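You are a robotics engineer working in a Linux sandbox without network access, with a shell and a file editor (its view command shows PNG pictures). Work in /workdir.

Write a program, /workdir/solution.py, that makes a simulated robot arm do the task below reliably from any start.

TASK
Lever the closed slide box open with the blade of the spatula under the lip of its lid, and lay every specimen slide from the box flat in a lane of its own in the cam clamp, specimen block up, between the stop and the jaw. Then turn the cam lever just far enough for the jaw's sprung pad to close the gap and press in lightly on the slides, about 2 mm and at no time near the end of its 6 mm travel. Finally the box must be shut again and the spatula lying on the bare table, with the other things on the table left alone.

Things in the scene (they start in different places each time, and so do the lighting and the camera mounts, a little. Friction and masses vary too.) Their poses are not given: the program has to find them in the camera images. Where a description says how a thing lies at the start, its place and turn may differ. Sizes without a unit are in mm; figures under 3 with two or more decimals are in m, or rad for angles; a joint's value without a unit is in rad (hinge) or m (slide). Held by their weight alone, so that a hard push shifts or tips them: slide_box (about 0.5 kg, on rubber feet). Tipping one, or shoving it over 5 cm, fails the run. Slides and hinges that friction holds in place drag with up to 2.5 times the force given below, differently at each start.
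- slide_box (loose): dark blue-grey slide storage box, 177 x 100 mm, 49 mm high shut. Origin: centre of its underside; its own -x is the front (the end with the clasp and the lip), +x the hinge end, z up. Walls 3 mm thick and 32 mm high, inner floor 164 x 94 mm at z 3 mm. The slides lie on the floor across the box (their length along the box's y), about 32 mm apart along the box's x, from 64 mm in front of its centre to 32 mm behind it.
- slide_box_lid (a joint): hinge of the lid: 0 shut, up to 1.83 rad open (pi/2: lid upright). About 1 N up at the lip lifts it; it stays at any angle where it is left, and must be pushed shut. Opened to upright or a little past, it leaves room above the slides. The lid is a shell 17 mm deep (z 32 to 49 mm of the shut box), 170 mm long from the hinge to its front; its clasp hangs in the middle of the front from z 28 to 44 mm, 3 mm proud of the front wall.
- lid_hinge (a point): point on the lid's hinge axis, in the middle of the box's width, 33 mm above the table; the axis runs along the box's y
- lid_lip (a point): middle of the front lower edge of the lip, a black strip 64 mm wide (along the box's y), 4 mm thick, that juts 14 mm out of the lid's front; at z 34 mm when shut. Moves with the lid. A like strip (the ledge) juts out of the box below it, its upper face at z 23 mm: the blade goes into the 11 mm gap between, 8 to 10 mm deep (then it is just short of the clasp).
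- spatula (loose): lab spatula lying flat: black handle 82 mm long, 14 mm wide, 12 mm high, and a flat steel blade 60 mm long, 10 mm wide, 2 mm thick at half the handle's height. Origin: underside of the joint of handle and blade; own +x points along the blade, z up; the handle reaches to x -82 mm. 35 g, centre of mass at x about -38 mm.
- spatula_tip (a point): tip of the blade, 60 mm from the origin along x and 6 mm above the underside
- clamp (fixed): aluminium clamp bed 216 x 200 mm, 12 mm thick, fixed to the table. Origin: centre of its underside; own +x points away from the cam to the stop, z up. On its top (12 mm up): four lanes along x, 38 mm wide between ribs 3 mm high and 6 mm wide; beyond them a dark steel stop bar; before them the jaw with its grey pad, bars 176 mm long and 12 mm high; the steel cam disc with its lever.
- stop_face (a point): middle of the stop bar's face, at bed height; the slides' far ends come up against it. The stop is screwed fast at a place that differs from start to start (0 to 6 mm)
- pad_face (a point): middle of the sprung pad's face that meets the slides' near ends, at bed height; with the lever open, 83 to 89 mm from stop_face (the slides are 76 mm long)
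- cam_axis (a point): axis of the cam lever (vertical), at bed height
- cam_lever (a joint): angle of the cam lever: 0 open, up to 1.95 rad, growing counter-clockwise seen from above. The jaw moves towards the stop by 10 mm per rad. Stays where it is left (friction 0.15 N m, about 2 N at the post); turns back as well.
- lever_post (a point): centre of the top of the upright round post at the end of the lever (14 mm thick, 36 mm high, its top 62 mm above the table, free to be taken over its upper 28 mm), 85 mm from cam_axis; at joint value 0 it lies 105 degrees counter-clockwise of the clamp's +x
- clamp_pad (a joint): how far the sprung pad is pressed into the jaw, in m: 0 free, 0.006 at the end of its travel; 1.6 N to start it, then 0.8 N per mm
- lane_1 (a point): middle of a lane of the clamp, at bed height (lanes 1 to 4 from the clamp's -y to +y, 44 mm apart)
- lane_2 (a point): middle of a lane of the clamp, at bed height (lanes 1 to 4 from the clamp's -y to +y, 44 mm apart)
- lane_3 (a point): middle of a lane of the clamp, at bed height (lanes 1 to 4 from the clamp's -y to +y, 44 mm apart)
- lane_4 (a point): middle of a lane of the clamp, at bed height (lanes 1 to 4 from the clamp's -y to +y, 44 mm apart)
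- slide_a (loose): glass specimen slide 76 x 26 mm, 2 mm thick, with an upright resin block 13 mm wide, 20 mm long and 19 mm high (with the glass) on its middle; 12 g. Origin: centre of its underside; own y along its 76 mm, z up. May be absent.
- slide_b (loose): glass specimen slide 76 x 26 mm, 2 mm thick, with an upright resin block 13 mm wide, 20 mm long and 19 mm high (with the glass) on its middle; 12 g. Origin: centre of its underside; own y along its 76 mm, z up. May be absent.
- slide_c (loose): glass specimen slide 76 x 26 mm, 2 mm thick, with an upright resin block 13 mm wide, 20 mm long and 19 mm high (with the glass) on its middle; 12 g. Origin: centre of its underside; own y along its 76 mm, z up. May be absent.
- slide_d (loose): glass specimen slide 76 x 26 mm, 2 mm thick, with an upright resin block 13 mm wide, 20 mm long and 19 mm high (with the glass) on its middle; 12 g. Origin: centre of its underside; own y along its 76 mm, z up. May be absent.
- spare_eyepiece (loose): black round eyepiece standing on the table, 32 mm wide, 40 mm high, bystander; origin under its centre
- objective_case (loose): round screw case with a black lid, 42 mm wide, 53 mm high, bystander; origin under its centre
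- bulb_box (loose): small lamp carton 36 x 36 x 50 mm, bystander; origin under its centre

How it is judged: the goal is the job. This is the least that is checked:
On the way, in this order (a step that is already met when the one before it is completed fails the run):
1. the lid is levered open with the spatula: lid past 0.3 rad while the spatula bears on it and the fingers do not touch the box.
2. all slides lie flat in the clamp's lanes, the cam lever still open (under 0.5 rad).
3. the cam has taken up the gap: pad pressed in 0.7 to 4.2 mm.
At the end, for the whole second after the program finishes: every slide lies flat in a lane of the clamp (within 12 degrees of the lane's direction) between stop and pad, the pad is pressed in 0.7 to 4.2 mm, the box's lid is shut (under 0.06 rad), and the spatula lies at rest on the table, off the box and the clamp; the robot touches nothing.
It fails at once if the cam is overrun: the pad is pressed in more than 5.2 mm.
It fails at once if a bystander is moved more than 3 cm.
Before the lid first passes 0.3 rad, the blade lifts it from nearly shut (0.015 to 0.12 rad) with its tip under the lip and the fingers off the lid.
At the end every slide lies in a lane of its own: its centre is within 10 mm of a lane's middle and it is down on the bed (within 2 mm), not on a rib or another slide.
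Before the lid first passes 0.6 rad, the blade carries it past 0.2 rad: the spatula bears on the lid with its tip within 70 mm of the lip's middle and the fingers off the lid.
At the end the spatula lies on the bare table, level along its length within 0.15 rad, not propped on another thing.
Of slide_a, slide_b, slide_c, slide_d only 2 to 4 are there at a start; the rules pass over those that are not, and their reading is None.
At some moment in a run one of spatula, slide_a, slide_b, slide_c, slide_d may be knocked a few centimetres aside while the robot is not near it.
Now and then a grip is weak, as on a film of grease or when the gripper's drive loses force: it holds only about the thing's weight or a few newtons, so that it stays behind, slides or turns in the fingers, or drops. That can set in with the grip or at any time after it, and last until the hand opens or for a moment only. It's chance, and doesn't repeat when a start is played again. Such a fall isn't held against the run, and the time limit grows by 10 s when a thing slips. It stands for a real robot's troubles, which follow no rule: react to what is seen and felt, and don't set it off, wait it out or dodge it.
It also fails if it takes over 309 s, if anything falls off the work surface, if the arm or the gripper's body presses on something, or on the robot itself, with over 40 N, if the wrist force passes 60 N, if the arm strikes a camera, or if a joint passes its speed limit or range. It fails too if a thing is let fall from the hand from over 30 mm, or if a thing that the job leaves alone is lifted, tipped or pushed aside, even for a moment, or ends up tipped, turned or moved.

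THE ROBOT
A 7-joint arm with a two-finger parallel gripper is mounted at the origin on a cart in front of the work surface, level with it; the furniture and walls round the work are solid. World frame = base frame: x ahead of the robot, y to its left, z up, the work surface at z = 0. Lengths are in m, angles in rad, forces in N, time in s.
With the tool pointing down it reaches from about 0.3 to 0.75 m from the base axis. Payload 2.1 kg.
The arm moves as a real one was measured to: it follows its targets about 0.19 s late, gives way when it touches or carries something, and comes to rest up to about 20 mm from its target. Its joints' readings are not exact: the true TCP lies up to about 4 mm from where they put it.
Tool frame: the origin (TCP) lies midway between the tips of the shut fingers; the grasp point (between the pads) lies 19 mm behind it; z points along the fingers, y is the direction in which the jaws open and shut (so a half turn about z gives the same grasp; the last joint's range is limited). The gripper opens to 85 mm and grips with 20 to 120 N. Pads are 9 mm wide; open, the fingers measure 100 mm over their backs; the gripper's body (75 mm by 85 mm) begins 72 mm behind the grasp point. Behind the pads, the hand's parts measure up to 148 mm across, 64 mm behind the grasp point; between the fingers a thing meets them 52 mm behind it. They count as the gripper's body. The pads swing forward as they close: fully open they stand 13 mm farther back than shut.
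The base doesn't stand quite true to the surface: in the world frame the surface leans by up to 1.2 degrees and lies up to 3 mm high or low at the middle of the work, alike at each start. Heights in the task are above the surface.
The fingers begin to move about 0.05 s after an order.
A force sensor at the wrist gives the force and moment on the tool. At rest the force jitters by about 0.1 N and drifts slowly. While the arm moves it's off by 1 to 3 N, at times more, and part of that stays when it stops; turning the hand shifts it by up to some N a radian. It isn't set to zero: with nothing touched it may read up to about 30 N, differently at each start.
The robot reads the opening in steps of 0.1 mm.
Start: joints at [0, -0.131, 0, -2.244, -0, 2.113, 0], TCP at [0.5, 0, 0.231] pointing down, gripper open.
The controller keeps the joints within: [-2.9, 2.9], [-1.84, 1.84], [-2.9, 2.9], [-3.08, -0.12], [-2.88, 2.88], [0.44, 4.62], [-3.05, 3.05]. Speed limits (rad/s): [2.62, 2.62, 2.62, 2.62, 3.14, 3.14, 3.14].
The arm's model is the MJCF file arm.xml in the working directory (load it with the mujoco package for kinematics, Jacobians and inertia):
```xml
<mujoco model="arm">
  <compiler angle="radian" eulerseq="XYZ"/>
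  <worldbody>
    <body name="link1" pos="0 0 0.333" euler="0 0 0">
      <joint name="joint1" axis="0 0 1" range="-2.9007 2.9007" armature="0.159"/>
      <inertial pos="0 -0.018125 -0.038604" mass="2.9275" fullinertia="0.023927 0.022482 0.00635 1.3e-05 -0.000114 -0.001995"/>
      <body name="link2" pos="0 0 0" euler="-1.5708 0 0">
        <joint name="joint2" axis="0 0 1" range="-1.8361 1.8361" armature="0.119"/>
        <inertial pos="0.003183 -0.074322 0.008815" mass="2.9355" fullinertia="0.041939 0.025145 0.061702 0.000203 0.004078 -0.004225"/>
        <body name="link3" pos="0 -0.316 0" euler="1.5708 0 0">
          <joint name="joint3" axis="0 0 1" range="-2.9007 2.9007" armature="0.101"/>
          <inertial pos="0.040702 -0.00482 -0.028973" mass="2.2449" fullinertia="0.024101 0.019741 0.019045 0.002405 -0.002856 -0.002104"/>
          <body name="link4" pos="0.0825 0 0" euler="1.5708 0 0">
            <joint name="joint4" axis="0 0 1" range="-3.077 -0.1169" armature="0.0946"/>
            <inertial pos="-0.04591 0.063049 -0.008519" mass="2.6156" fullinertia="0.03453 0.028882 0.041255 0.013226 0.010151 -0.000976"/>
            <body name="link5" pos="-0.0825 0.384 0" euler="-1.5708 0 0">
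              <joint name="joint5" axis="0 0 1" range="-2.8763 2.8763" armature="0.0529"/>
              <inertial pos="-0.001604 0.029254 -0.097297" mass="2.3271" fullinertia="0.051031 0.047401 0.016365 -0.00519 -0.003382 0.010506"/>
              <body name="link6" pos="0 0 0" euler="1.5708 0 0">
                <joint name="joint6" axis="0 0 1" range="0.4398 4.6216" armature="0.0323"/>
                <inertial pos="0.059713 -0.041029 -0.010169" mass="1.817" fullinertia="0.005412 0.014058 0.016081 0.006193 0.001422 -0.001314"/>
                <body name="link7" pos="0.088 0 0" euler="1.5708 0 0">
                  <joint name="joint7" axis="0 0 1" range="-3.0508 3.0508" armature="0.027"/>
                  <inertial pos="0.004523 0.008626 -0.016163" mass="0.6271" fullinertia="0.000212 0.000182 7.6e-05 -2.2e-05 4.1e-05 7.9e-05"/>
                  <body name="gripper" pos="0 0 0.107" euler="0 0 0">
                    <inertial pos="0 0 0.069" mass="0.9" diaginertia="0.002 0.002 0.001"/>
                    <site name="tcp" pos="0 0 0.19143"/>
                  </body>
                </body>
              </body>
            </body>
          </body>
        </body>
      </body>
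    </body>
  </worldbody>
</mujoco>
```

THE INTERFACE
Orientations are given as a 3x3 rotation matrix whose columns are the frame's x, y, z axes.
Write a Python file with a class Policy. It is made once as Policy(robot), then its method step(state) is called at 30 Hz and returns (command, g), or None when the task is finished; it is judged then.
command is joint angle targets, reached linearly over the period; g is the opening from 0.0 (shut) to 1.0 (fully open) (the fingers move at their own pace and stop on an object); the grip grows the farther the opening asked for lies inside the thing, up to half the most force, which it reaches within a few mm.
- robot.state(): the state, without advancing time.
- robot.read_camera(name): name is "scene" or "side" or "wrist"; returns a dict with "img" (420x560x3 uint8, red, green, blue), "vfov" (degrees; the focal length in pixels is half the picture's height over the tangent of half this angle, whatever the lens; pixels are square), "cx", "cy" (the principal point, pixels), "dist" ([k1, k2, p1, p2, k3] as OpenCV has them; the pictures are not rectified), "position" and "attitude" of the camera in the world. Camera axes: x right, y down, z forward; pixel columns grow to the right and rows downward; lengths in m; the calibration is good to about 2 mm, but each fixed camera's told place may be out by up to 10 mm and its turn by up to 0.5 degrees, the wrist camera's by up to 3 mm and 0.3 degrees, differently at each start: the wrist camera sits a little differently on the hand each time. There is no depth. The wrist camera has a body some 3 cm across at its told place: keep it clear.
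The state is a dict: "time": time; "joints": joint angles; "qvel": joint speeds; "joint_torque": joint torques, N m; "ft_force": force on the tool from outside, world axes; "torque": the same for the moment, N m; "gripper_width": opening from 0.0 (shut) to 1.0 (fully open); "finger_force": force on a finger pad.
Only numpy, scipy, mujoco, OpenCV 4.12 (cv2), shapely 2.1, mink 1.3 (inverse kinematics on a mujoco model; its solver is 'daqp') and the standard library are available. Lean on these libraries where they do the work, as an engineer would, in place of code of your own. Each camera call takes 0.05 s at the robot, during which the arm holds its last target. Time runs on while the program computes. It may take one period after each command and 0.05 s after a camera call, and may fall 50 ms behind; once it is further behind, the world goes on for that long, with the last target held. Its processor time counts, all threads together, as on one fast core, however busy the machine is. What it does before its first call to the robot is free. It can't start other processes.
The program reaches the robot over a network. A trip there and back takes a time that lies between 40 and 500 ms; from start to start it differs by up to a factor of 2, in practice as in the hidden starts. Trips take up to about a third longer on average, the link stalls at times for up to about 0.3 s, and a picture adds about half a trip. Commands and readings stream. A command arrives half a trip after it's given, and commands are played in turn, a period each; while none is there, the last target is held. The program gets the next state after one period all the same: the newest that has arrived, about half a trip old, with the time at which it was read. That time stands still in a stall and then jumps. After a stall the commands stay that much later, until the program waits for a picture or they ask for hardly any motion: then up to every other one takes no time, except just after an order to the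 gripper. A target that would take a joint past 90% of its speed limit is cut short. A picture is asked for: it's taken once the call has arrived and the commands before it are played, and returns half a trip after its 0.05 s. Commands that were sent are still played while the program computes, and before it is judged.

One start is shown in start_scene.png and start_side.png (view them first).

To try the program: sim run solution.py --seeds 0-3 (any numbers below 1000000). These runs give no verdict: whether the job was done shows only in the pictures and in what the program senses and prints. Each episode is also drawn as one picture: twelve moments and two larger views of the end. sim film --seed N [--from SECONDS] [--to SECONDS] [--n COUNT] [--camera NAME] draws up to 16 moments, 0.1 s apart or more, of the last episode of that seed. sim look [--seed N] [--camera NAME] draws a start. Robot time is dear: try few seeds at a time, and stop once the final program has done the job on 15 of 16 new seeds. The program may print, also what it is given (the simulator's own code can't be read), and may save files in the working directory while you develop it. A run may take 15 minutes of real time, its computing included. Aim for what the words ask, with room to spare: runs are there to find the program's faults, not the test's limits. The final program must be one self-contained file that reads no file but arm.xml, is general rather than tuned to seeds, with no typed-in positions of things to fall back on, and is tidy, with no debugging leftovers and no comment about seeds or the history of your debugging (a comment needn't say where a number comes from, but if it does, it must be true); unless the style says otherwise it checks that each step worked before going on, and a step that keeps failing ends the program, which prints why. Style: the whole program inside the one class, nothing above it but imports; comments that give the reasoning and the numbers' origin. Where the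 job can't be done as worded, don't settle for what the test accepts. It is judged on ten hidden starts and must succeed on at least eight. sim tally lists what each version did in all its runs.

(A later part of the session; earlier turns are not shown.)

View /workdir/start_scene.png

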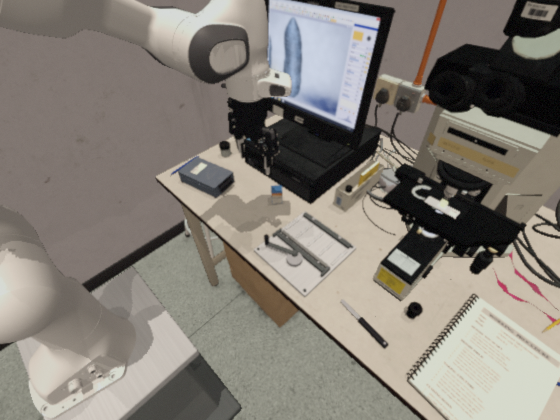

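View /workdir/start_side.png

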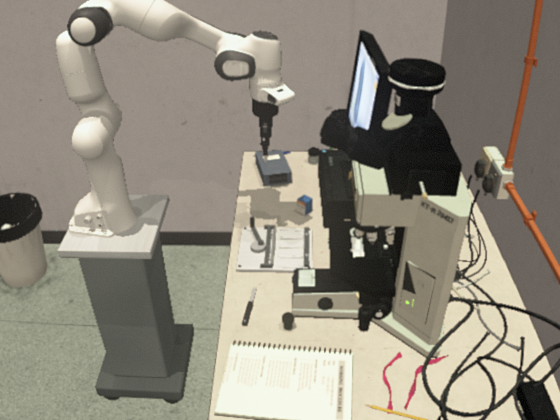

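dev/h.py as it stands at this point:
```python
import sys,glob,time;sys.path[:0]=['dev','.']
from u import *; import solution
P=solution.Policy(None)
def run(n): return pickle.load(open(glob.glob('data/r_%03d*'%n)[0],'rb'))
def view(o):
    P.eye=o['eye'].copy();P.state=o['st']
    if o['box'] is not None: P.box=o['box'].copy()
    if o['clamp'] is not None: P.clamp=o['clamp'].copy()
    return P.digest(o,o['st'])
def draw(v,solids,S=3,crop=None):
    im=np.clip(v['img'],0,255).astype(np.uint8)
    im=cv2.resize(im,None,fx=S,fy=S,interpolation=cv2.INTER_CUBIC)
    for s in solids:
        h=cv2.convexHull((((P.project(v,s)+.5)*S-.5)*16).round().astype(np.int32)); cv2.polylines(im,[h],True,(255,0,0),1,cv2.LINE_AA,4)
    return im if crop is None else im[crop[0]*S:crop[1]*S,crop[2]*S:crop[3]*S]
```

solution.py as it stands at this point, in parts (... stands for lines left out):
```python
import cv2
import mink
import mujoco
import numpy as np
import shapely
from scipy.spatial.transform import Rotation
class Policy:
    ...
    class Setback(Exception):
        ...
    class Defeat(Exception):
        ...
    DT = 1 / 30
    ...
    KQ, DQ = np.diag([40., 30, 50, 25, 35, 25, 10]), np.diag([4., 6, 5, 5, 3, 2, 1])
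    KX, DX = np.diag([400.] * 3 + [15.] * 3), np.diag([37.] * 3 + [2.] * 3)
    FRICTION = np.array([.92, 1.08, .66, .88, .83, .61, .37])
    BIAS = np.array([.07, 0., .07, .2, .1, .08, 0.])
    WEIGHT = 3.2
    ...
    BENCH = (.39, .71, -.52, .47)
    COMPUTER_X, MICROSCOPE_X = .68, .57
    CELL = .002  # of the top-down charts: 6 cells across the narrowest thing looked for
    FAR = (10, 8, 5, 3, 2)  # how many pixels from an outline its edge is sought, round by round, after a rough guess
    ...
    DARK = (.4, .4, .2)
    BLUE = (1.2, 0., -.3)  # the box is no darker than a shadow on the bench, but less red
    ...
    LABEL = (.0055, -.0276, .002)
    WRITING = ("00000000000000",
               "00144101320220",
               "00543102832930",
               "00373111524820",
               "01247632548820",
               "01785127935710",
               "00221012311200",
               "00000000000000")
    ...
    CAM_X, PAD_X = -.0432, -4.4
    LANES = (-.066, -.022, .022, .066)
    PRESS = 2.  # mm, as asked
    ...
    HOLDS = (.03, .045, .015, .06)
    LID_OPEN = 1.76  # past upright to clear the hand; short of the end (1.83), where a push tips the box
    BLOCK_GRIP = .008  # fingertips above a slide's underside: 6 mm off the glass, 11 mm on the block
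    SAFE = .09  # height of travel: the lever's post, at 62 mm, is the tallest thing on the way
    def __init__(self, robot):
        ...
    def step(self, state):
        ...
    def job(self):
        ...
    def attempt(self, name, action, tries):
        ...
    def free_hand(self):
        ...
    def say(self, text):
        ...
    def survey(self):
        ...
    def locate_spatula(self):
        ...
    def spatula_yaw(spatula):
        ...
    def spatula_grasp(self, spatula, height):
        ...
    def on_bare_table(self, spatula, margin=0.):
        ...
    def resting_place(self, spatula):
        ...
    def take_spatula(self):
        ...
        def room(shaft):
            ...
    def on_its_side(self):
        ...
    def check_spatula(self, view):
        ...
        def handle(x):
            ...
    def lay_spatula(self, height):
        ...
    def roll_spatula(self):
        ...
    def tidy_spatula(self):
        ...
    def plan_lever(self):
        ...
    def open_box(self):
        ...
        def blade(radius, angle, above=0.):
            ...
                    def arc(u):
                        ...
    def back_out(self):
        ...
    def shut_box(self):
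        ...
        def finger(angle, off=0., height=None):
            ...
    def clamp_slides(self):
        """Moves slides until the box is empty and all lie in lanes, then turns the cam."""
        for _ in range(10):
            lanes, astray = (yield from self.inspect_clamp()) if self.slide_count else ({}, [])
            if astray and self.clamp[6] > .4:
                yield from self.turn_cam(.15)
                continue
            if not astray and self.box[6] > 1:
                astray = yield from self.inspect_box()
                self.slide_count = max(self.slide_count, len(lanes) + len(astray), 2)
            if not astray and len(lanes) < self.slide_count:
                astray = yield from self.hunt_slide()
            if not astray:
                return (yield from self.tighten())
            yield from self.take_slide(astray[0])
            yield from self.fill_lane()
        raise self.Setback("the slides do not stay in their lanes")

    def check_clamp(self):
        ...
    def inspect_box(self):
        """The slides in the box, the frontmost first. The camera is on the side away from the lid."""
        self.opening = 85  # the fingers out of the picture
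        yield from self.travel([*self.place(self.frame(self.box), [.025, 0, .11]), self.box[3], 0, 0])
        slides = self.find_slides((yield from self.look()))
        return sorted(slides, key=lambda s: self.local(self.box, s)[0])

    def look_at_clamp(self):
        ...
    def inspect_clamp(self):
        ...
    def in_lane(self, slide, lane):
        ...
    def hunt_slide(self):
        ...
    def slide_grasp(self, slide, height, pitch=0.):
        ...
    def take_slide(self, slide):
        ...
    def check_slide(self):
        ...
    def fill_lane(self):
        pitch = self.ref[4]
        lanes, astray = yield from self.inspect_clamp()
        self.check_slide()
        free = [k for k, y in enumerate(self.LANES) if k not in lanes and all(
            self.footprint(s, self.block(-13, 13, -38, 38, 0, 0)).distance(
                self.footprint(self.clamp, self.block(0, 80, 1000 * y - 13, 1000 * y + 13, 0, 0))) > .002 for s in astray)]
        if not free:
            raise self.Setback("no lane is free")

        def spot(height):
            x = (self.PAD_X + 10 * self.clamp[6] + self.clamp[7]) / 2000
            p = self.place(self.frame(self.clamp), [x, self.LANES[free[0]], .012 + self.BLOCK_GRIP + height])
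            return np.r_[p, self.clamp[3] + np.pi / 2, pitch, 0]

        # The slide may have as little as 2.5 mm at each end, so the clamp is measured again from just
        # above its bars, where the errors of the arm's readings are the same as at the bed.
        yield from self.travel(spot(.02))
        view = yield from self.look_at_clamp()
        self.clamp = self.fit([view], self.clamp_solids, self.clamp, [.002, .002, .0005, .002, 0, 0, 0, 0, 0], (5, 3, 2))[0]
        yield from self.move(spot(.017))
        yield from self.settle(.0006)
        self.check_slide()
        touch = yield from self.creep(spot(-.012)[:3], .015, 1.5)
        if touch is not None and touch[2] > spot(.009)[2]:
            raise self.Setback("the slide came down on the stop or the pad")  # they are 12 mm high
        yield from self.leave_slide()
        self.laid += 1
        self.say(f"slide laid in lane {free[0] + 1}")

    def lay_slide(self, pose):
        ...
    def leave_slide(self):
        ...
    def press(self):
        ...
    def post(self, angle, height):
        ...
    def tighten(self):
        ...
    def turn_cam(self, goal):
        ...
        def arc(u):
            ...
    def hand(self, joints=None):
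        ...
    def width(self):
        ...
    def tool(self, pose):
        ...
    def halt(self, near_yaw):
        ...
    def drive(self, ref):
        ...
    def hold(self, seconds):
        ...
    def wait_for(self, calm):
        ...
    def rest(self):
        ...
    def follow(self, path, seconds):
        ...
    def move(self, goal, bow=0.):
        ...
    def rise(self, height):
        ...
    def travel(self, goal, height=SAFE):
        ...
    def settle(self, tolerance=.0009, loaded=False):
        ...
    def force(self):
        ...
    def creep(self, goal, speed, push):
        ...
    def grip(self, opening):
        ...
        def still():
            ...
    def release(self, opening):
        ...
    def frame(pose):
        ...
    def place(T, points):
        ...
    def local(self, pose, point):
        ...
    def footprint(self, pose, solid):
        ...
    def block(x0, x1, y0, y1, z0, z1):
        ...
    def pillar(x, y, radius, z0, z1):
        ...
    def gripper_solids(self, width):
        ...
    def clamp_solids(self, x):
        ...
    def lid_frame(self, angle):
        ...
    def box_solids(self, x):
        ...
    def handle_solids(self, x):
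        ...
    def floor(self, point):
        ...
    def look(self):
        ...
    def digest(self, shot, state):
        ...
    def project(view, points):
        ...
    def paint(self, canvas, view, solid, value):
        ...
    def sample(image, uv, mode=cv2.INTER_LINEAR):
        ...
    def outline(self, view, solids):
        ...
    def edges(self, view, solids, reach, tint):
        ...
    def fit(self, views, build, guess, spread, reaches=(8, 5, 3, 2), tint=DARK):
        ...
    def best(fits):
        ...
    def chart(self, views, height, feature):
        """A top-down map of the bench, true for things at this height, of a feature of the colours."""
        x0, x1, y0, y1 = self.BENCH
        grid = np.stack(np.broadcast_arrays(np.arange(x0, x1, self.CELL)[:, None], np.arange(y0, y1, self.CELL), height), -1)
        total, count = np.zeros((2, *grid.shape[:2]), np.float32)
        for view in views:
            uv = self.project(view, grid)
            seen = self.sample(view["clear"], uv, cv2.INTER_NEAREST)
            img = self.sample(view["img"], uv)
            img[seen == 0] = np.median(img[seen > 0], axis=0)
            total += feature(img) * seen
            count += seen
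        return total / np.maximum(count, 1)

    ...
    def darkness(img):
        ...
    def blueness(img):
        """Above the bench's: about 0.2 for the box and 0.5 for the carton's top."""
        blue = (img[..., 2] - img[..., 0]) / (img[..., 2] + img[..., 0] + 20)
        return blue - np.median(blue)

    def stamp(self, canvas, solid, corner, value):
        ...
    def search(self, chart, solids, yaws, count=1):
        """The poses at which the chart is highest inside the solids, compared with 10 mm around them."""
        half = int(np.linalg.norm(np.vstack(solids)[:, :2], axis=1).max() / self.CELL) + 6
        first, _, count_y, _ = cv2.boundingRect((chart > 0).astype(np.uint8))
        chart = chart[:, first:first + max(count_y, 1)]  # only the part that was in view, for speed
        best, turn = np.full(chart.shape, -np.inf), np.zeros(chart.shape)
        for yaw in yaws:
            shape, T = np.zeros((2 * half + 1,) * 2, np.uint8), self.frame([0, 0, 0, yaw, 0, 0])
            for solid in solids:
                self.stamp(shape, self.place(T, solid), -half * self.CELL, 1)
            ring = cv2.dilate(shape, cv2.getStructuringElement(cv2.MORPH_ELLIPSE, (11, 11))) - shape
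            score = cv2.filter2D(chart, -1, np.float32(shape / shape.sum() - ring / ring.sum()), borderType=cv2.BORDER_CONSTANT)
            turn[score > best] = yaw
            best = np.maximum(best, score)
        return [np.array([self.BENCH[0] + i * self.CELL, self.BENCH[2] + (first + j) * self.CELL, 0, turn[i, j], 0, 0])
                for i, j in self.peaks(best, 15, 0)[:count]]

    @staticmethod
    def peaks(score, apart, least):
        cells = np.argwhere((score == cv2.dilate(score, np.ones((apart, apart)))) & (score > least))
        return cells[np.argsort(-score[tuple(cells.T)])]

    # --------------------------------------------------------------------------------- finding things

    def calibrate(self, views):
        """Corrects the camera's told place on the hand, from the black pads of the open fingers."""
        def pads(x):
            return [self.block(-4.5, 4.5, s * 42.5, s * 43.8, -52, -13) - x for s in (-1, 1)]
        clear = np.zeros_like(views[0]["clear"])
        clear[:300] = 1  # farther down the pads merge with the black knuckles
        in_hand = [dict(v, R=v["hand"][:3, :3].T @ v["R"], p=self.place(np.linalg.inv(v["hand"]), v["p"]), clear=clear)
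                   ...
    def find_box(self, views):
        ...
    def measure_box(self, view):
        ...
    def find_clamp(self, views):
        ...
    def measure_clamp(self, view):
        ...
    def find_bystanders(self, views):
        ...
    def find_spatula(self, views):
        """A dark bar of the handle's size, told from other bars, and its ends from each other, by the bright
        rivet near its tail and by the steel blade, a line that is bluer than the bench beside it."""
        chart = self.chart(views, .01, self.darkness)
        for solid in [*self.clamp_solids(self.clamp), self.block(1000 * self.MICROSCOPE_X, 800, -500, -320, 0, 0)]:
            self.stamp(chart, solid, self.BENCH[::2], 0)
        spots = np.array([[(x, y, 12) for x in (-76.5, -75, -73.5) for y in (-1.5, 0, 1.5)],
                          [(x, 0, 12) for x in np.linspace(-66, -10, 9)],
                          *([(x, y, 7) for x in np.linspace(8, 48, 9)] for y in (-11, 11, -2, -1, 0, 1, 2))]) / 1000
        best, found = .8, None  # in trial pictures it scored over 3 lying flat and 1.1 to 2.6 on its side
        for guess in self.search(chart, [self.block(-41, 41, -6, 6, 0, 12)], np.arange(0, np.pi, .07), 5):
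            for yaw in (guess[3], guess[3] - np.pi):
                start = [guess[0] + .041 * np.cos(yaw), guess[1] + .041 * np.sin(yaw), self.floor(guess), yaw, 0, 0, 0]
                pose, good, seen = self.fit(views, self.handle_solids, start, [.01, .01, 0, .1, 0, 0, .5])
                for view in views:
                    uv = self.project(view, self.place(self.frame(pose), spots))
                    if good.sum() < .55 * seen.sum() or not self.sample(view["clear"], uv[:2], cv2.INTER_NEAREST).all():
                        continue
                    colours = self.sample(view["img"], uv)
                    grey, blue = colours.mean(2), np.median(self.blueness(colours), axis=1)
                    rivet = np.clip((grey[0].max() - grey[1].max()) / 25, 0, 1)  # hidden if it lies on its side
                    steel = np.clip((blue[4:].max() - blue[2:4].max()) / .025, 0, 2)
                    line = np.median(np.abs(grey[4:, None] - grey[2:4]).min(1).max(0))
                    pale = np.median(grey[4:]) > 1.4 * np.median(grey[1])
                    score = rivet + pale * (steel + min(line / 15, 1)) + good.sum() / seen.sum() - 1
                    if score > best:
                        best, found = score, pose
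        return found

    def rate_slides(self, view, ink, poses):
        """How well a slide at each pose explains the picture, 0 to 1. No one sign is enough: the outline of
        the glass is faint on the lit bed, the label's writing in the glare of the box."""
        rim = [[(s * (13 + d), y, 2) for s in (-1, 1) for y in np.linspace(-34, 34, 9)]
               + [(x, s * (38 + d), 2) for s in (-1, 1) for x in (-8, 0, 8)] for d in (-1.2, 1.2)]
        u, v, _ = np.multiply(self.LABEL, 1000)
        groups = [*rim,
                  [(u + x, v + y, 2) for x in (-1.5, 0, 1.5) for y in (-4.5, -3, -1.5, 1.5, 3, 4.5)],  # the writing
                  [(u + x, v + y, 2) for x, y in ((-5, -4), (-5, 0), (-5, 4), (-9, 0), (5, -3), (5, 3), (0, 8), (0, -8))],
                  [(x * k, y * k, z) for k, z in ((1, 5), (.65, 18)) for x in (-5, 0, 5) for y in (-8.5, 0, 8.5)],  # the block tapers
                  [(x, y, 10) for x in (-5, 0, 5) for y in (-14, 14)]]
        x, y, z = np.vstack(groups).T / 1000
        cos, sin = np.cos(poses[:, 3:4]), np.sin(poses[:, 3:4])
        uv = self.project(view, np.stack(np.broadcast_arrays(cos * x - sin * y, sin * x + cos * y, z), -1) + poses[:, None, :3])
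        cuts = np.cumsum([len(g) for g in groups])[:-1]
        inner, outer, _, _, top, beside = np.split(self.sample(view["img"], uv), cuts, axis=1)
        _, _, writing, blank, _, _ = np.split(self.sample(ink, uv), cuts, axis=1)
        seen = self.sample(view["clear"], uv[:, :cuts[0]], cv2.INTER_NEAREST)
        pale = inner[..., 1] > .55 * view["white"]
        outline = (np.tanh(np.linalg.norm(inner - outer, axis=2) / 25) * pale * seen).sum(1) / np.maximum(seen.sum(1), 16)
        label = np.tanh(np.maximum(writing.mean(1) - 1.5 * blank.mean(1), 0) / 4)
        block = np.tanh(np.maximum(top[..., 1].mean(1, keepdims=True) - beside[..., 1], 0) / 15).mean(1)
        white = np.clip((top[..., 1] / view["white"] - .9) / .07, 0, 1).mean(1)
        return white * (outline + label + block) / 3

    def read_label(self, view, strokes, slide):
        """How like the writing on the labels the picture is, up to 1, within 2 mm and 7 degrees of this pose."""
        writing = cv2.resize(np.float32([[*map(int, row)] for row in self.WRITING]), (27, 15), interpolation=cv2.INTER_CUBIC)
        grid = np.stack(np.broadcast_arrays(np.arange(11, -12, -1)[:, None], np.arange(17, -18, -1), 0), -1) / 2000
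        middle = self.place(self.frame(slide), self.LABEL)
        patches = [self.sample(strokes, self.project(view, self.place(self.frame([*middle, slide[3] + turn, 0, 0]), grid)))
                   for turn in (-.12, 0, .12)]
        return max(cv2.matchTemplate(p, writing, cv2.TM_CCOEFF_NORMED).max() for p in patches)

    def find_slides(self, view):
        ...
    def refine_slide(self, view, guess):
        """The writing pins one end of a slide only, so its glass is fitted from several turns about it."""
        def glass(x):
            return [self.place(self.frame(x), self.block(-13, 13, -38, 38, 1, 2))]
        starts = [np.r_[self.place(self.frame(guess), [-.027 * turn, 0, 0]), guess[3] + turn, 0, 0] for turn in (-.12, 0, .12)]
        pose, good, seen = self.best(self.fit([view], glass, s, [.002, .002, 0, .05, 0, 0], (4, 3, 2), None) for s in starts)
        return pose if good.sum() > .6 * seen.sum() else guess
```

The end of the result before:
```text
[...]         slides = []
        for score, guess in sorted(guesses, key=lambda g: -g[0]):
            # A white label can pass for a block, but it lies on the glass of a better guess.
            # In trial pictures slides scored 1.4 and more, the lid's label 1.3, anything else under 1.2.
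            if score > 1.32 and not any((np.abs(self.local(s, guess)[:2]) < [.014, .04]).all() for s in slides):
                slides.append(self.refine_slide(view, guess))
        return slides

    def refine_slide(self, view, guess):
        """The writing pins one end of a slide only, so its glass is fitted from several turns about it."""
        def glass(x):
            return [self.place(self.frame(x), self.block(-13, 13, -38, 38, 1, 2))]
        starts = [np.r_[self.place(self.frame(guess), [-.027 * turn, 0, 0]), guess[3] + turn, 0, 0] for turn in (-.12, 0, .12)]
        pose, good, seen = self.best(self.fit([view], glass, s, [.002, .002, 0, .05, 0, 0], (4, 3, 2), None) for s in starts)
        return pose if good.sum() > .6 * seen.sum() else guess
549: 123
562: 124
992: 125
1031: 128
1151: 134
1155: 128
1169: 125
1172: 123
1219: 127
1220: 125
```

```bash
cd /workdir && python - <<'E'
s=open('solution.py').read()
def rep(a,b):
    global s
    assert s.count(a)==1,a
    s=s.replace(a,b)
rep("""        for _ in range(10):
            lanes, astray = (yield from self.inspect_clamp()) if self.slide_count else ({}, [])
            if astray and self.clamp[6] > .4:
                yield from self.turn_cam(.15)
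                continue
            if not astray and self.box[6] > 1:
                astray = yield from self.inspect_box()
                self.slide_count = max(self.slide_count, len(lanes) + len(astray), 2)
""","""        for _ in range(10):  # four slides, and as many again that have to be moved twice
            lanes, astray = (yield from self.inspect_clamp()) if self.slide_count else ({}, [])
            if not astray and self.box[6] > 1:
                astray = yield from self.inspect_box()
                self.slide_count = max(self.slide_count, len(lanes) + len(astray), 2)  # there are at least two
""")
rep("range(10):  # four slides, and as many again that have to be moved twice","range(10):  # enough to move each slide twice")
rep("""            yield from self.take_slide(astray[0])
            yield from self.fill_lane()
""","""            if self.clamp[6] > .4:  # the lever starts at up to 0.2 rad, so it has been turned and must go back
                yield from self.turn_cam(.15)
            else:
                yield from self.take_slide(astray[0])
                yield from self.fill_lane()
""")
rep("""        \"\"\"The slides in the box, the frontmost first. The camera is on the side away from the lid.\"\"\"
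        self.opening = 85  # the fingers out of the picture
        yield from self.travel([*self.place(self.frame(self.box), [.025, 0, .11]), self.box[3], 0, 0])
        slides = self.find_slides((yield from self.look()))
        return sorted(slides, key=lambda s: self.local(self.box, s)[0])
""","""        \"\"\"The slides in the box, the frontmost first. The camera is on the side away from the lid. The box
        counts as empty only if it looks so from two places, as glare can hide a slide.\"\"\"
        self.opening = 85  # the fingers out of the picture
        for p in ([.025, 0, .11], [0, .03, self.SAFE]):
            yield from self.travel([*self.place(self.frame(self.box), p), self.box[3], 0, 0])
            if slides := self.find_slides((yield from self.look())):
                break
        return sorted(slides, key=lambda s: self.local(self.box, s)[0])
""")
rep("""        free = [k for k, y in enumerate(self.LANES) if k not in lanes and all(
            self.footprint(s, self.block(-13, 13, -38, 38, 0, 0)).distance(
                self.footprint(self.clamp, self.block(0, 80, 1000 * y - 13, 1000 * y + 13, 0, 0))) > .002 for s in astray)]
""","""        # The farthest free lane is filled, so that no slide is carried over another.
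        blocked = shapely.union_all([self.footprint(s, self.block(-15, 15, -40, 40, 0, 0)) for s in astray])
        free = [k for k, y in enumerate(self.LANES) if k not in lanes
                and not self.footprint(self.clamp, self.block(0, 80, -13, 13, 0, 0) + [0, y, 0]).intersects(blocked)]
""")
rep("""        self.clamp = self.fit([view], self.clamp_solids, self.clamp, [.002, .002, .0005, .002, 0, 0, 0, 0, 0], (5, 3, 2))[0]
""","""        spread = [.002, .002, .0005, .002, 0, 0, 0, 0, 0]
        self.clamp = self.fit([view], self.clamp_solids, self.clamp, spread, (5, 3, 2))[0]
""")
rep("""        grid = np.stack(np.broadcast_arrays(np.arange(x0, x1, self.CELL)[:, None], np.arange(y0, y1, self.CELL), height), -1)
""","""        xs, ys = np.arange(x0, x1, self.CELL), np.arange(y0, y1, self.CELL)
        grid = np.stack(np.broadcast_arrays(xs[:, None], ys, height), -1)
""")
rep("""            score = cv2.filter2D(chart, -1, np.float32(shape / shape.sum() - ring / ring.sum()), borderType=cv2.BORDER_CONSTANT)
""","""            kernel = np.float32(shape / shape.sum() - ring / ring.sum())
            score = cv2.filter2D(chart, -1, kernel, borderType=cv2.BORDER_CONSTANT)
""")
rep("about 0.2 for the box and 0.5 for the carton's top","0.08 to 0.16 for the box and 0.25 to 0.5 for the carton's top, as the light goes")
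rep("""        groups = [*rim,
                  [(u + x, v + y, 2) for x in (-1.5, 0, 1.5) for y in (-4.5, -3, -1.5, 1.5, 3, 4.5)],  # the writing
                  [(u + x, v + y, 2) for x, y in ((-5, -4), (-5, 0), (-5, 4), (-9, 0), (5, -3), (5, 3), (0, 8), (0, -8))],
                  [(x * k, y * k, z) for k, z in ((1, 5), (.65, 18)) for x in (-5, 0, 5) for y in (-8.5, 0, 8.5)],  # the block tapers
""","""        margin = (-5, -4), (-5, 0), (-5, 4), (-9, 0), (5, -3), (5, 3), (0, 8), (0, -8)
        # Points (mm) inside and outside the rim, on and beside the writing, on and beside the tapering block.
        groups = [*rim,
                  [(u + x, v + y, 2) for x in (-1.5, 0, 1.5) for y in (-4.5, -3, -1.5, 1.5, 3, 4.5)],
                  [(u + x, v + y, 2) for x, y in margin],
                  [(x * k, y * k, z) for k, z in ((1, 5), (.65, 18)) for x in (-5, 0, 5) for y in (-8.5, 0, 8.5)],
""")
rep("""        uv = self.project(view, np.stack(np.broadcast_arrays(cos * x - sin * y, sin * x + cos * y, z), -1) + poses[:, None, :3])
""","""        turned = np.stack(np.broadcast_arrays(cos * x - sin * y, sin * x + cos * y, z), -1)
        uv = self.project(view, turned + poses[:, None, :3])
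""")
rep("""        outline = (np.tanh(np.linalg.norm(inner - outer, axis=2) / 25) * pale * seen).sum(1) / np.maximum(seen.sum(1), 16)
""","""        edge = np.tanh(np.linalg.norm(inner - outer, axis=2) / 25)
        outline = (edge * pale * seen).sum(1) / np.maximum(seen.sum(1), 16)
""")
rep("""        writing = cv2.resize(np.float32([[*map(int, row)] for row in self.WRITING]), (27, 15), interpolation=cv2.INTER_CUBIC)
""","""        writing = np.float32([[*map(int, row)] for row in self.WRITING])
        writing = cv2.resize(writing, (27, 15), interpolation=cv2.INTER_CUBIC)  # in half mm, as is the grid
""")
rep("""        patches = [self.sample(strokes, self.project(view, self.place(self.frame([*middle, slide[3] + turn, 0, 0]), grid)))
                   for turn in (-.12, 0, .12)]
""","""        frames = [self.frame([*middle, slide[3] + turn, 0, 0]) for turn in (-.12, 0, .12)]
        patches = [self.sample(strokes, self.project(view, self.place(T, grid))) for T in frames]
""")
rep("""        starts = [np.r_[self.place(self.frame(guess), [-.027 * turn, 0, 0]), guess[3] + turn, 0, 0] for turn in (-.12, 0, .12)]
        pose, good, seen = self.best(self.fit([view], glass, s, [.002, .002, 0, .05, 0, 0], (4, 3, 2), None) for s in starts)
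""","""        T, spread = self.frame(guess), [.002, .002, 0, .05, 0, 0]
        starts = [np.r_[self.place(T, [self.LABEL[1] * turn, 0, 0]), guess[3] + turn, 0, 0] for turn in (-.12, 0, .12)]
        pose, good, seen = self.best(self.fit([view], glass, s, spread, (4, 3, 2), None) for s in starts)
""")
rep("""--- finding things
""","""--- finding things
    # The scales of contrast and the pass marks were set on wrist pictures under differing light.
""")
rep("""        spots = np.array([[(x, y, 12) for x in (-76.5""","""        # Rows of points (mm): on the rivet, on the handle, two beside the blade and five on it.
        spots = np.array([[(x, y, 12) for x in (-76.5""")
rep("""        for solid in [*self.clamp_solids(self.clamp), self.block(1000 * self.MICROSCOPE_X, 800, -500, -320, 0, 0)]:
""","""        microscope = self.block(1000 * self.MICROSCOPE_X, 800, -500, -320, 0, 0)
        for solid in [*self.clamp_solids(self.clamp), microscope]:
""")
open('solution.py','w').write(s)
E
awk 'length>122{print FNR": "length}' solution.py; python - <<'E'
import sys;sys.path.insert(0,'dev')
from h import *
import shapely
print(shapely.box(0,0,1,1).intersects(shapely.union_all([])))
for n in [*range(21,41),50]:
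    pics=run(n)[1];vs=[view(o) for o in pics[:4]];P.eye=np.zeros(3);P.calibrate(vs)
    P.box=P.find_box(vs);P.clamp=P.find_clamp(vs);P.bystanders=P.find_bystanders(vs);sp=P.find_spatula(vs)
    t=time.process_time();h=P.resting_place(sp);print(n,P.on_bare_table(sp),((h-sp)[:2]*1e3).round(),'%.2f'%(time.process_time()-t),end='; ')
v=view(run(49)[1][29]);print(np.round(P.find_slides(v),4))
E
```

```text
False
21 True [0. 0.] 0.01; 22 True [0. 0.] 0.00; 23 True [0. 0.] 0.00; 24 True [0. 0.] 0.01; 25 True [0. 0.] 0.01; 26 True [0. 0.] 0.00; 27 True [0. 0.] 0.00; 28 True [0. 0.] 0.00; 29 True [0. 0.] 0.00; 30 True [0. 0.] 0.00; 31 True [0. 0.] 0.00; 32 True [0. 0.] 0.01; 33 True [0. 0.] 0.00; 34 True [0. 0.] 0.00; 35 True [0. 0.] 0.01; 36 True [0. 0.] 0.00; 37 True [0. 0.] 0.00; 38 True [0. 0.] 0.01; 39 True [0. 0.] 0.00; 40 True [0. 0.] 0.00; 50 True [0. 0.] 0.01; [[ 0.5596 -0.1918  0.0124  1.5752  0.      0.    ]
 [ 0.5591 -0.1486  0.0124  1.5843  0.      0.    ]]
```

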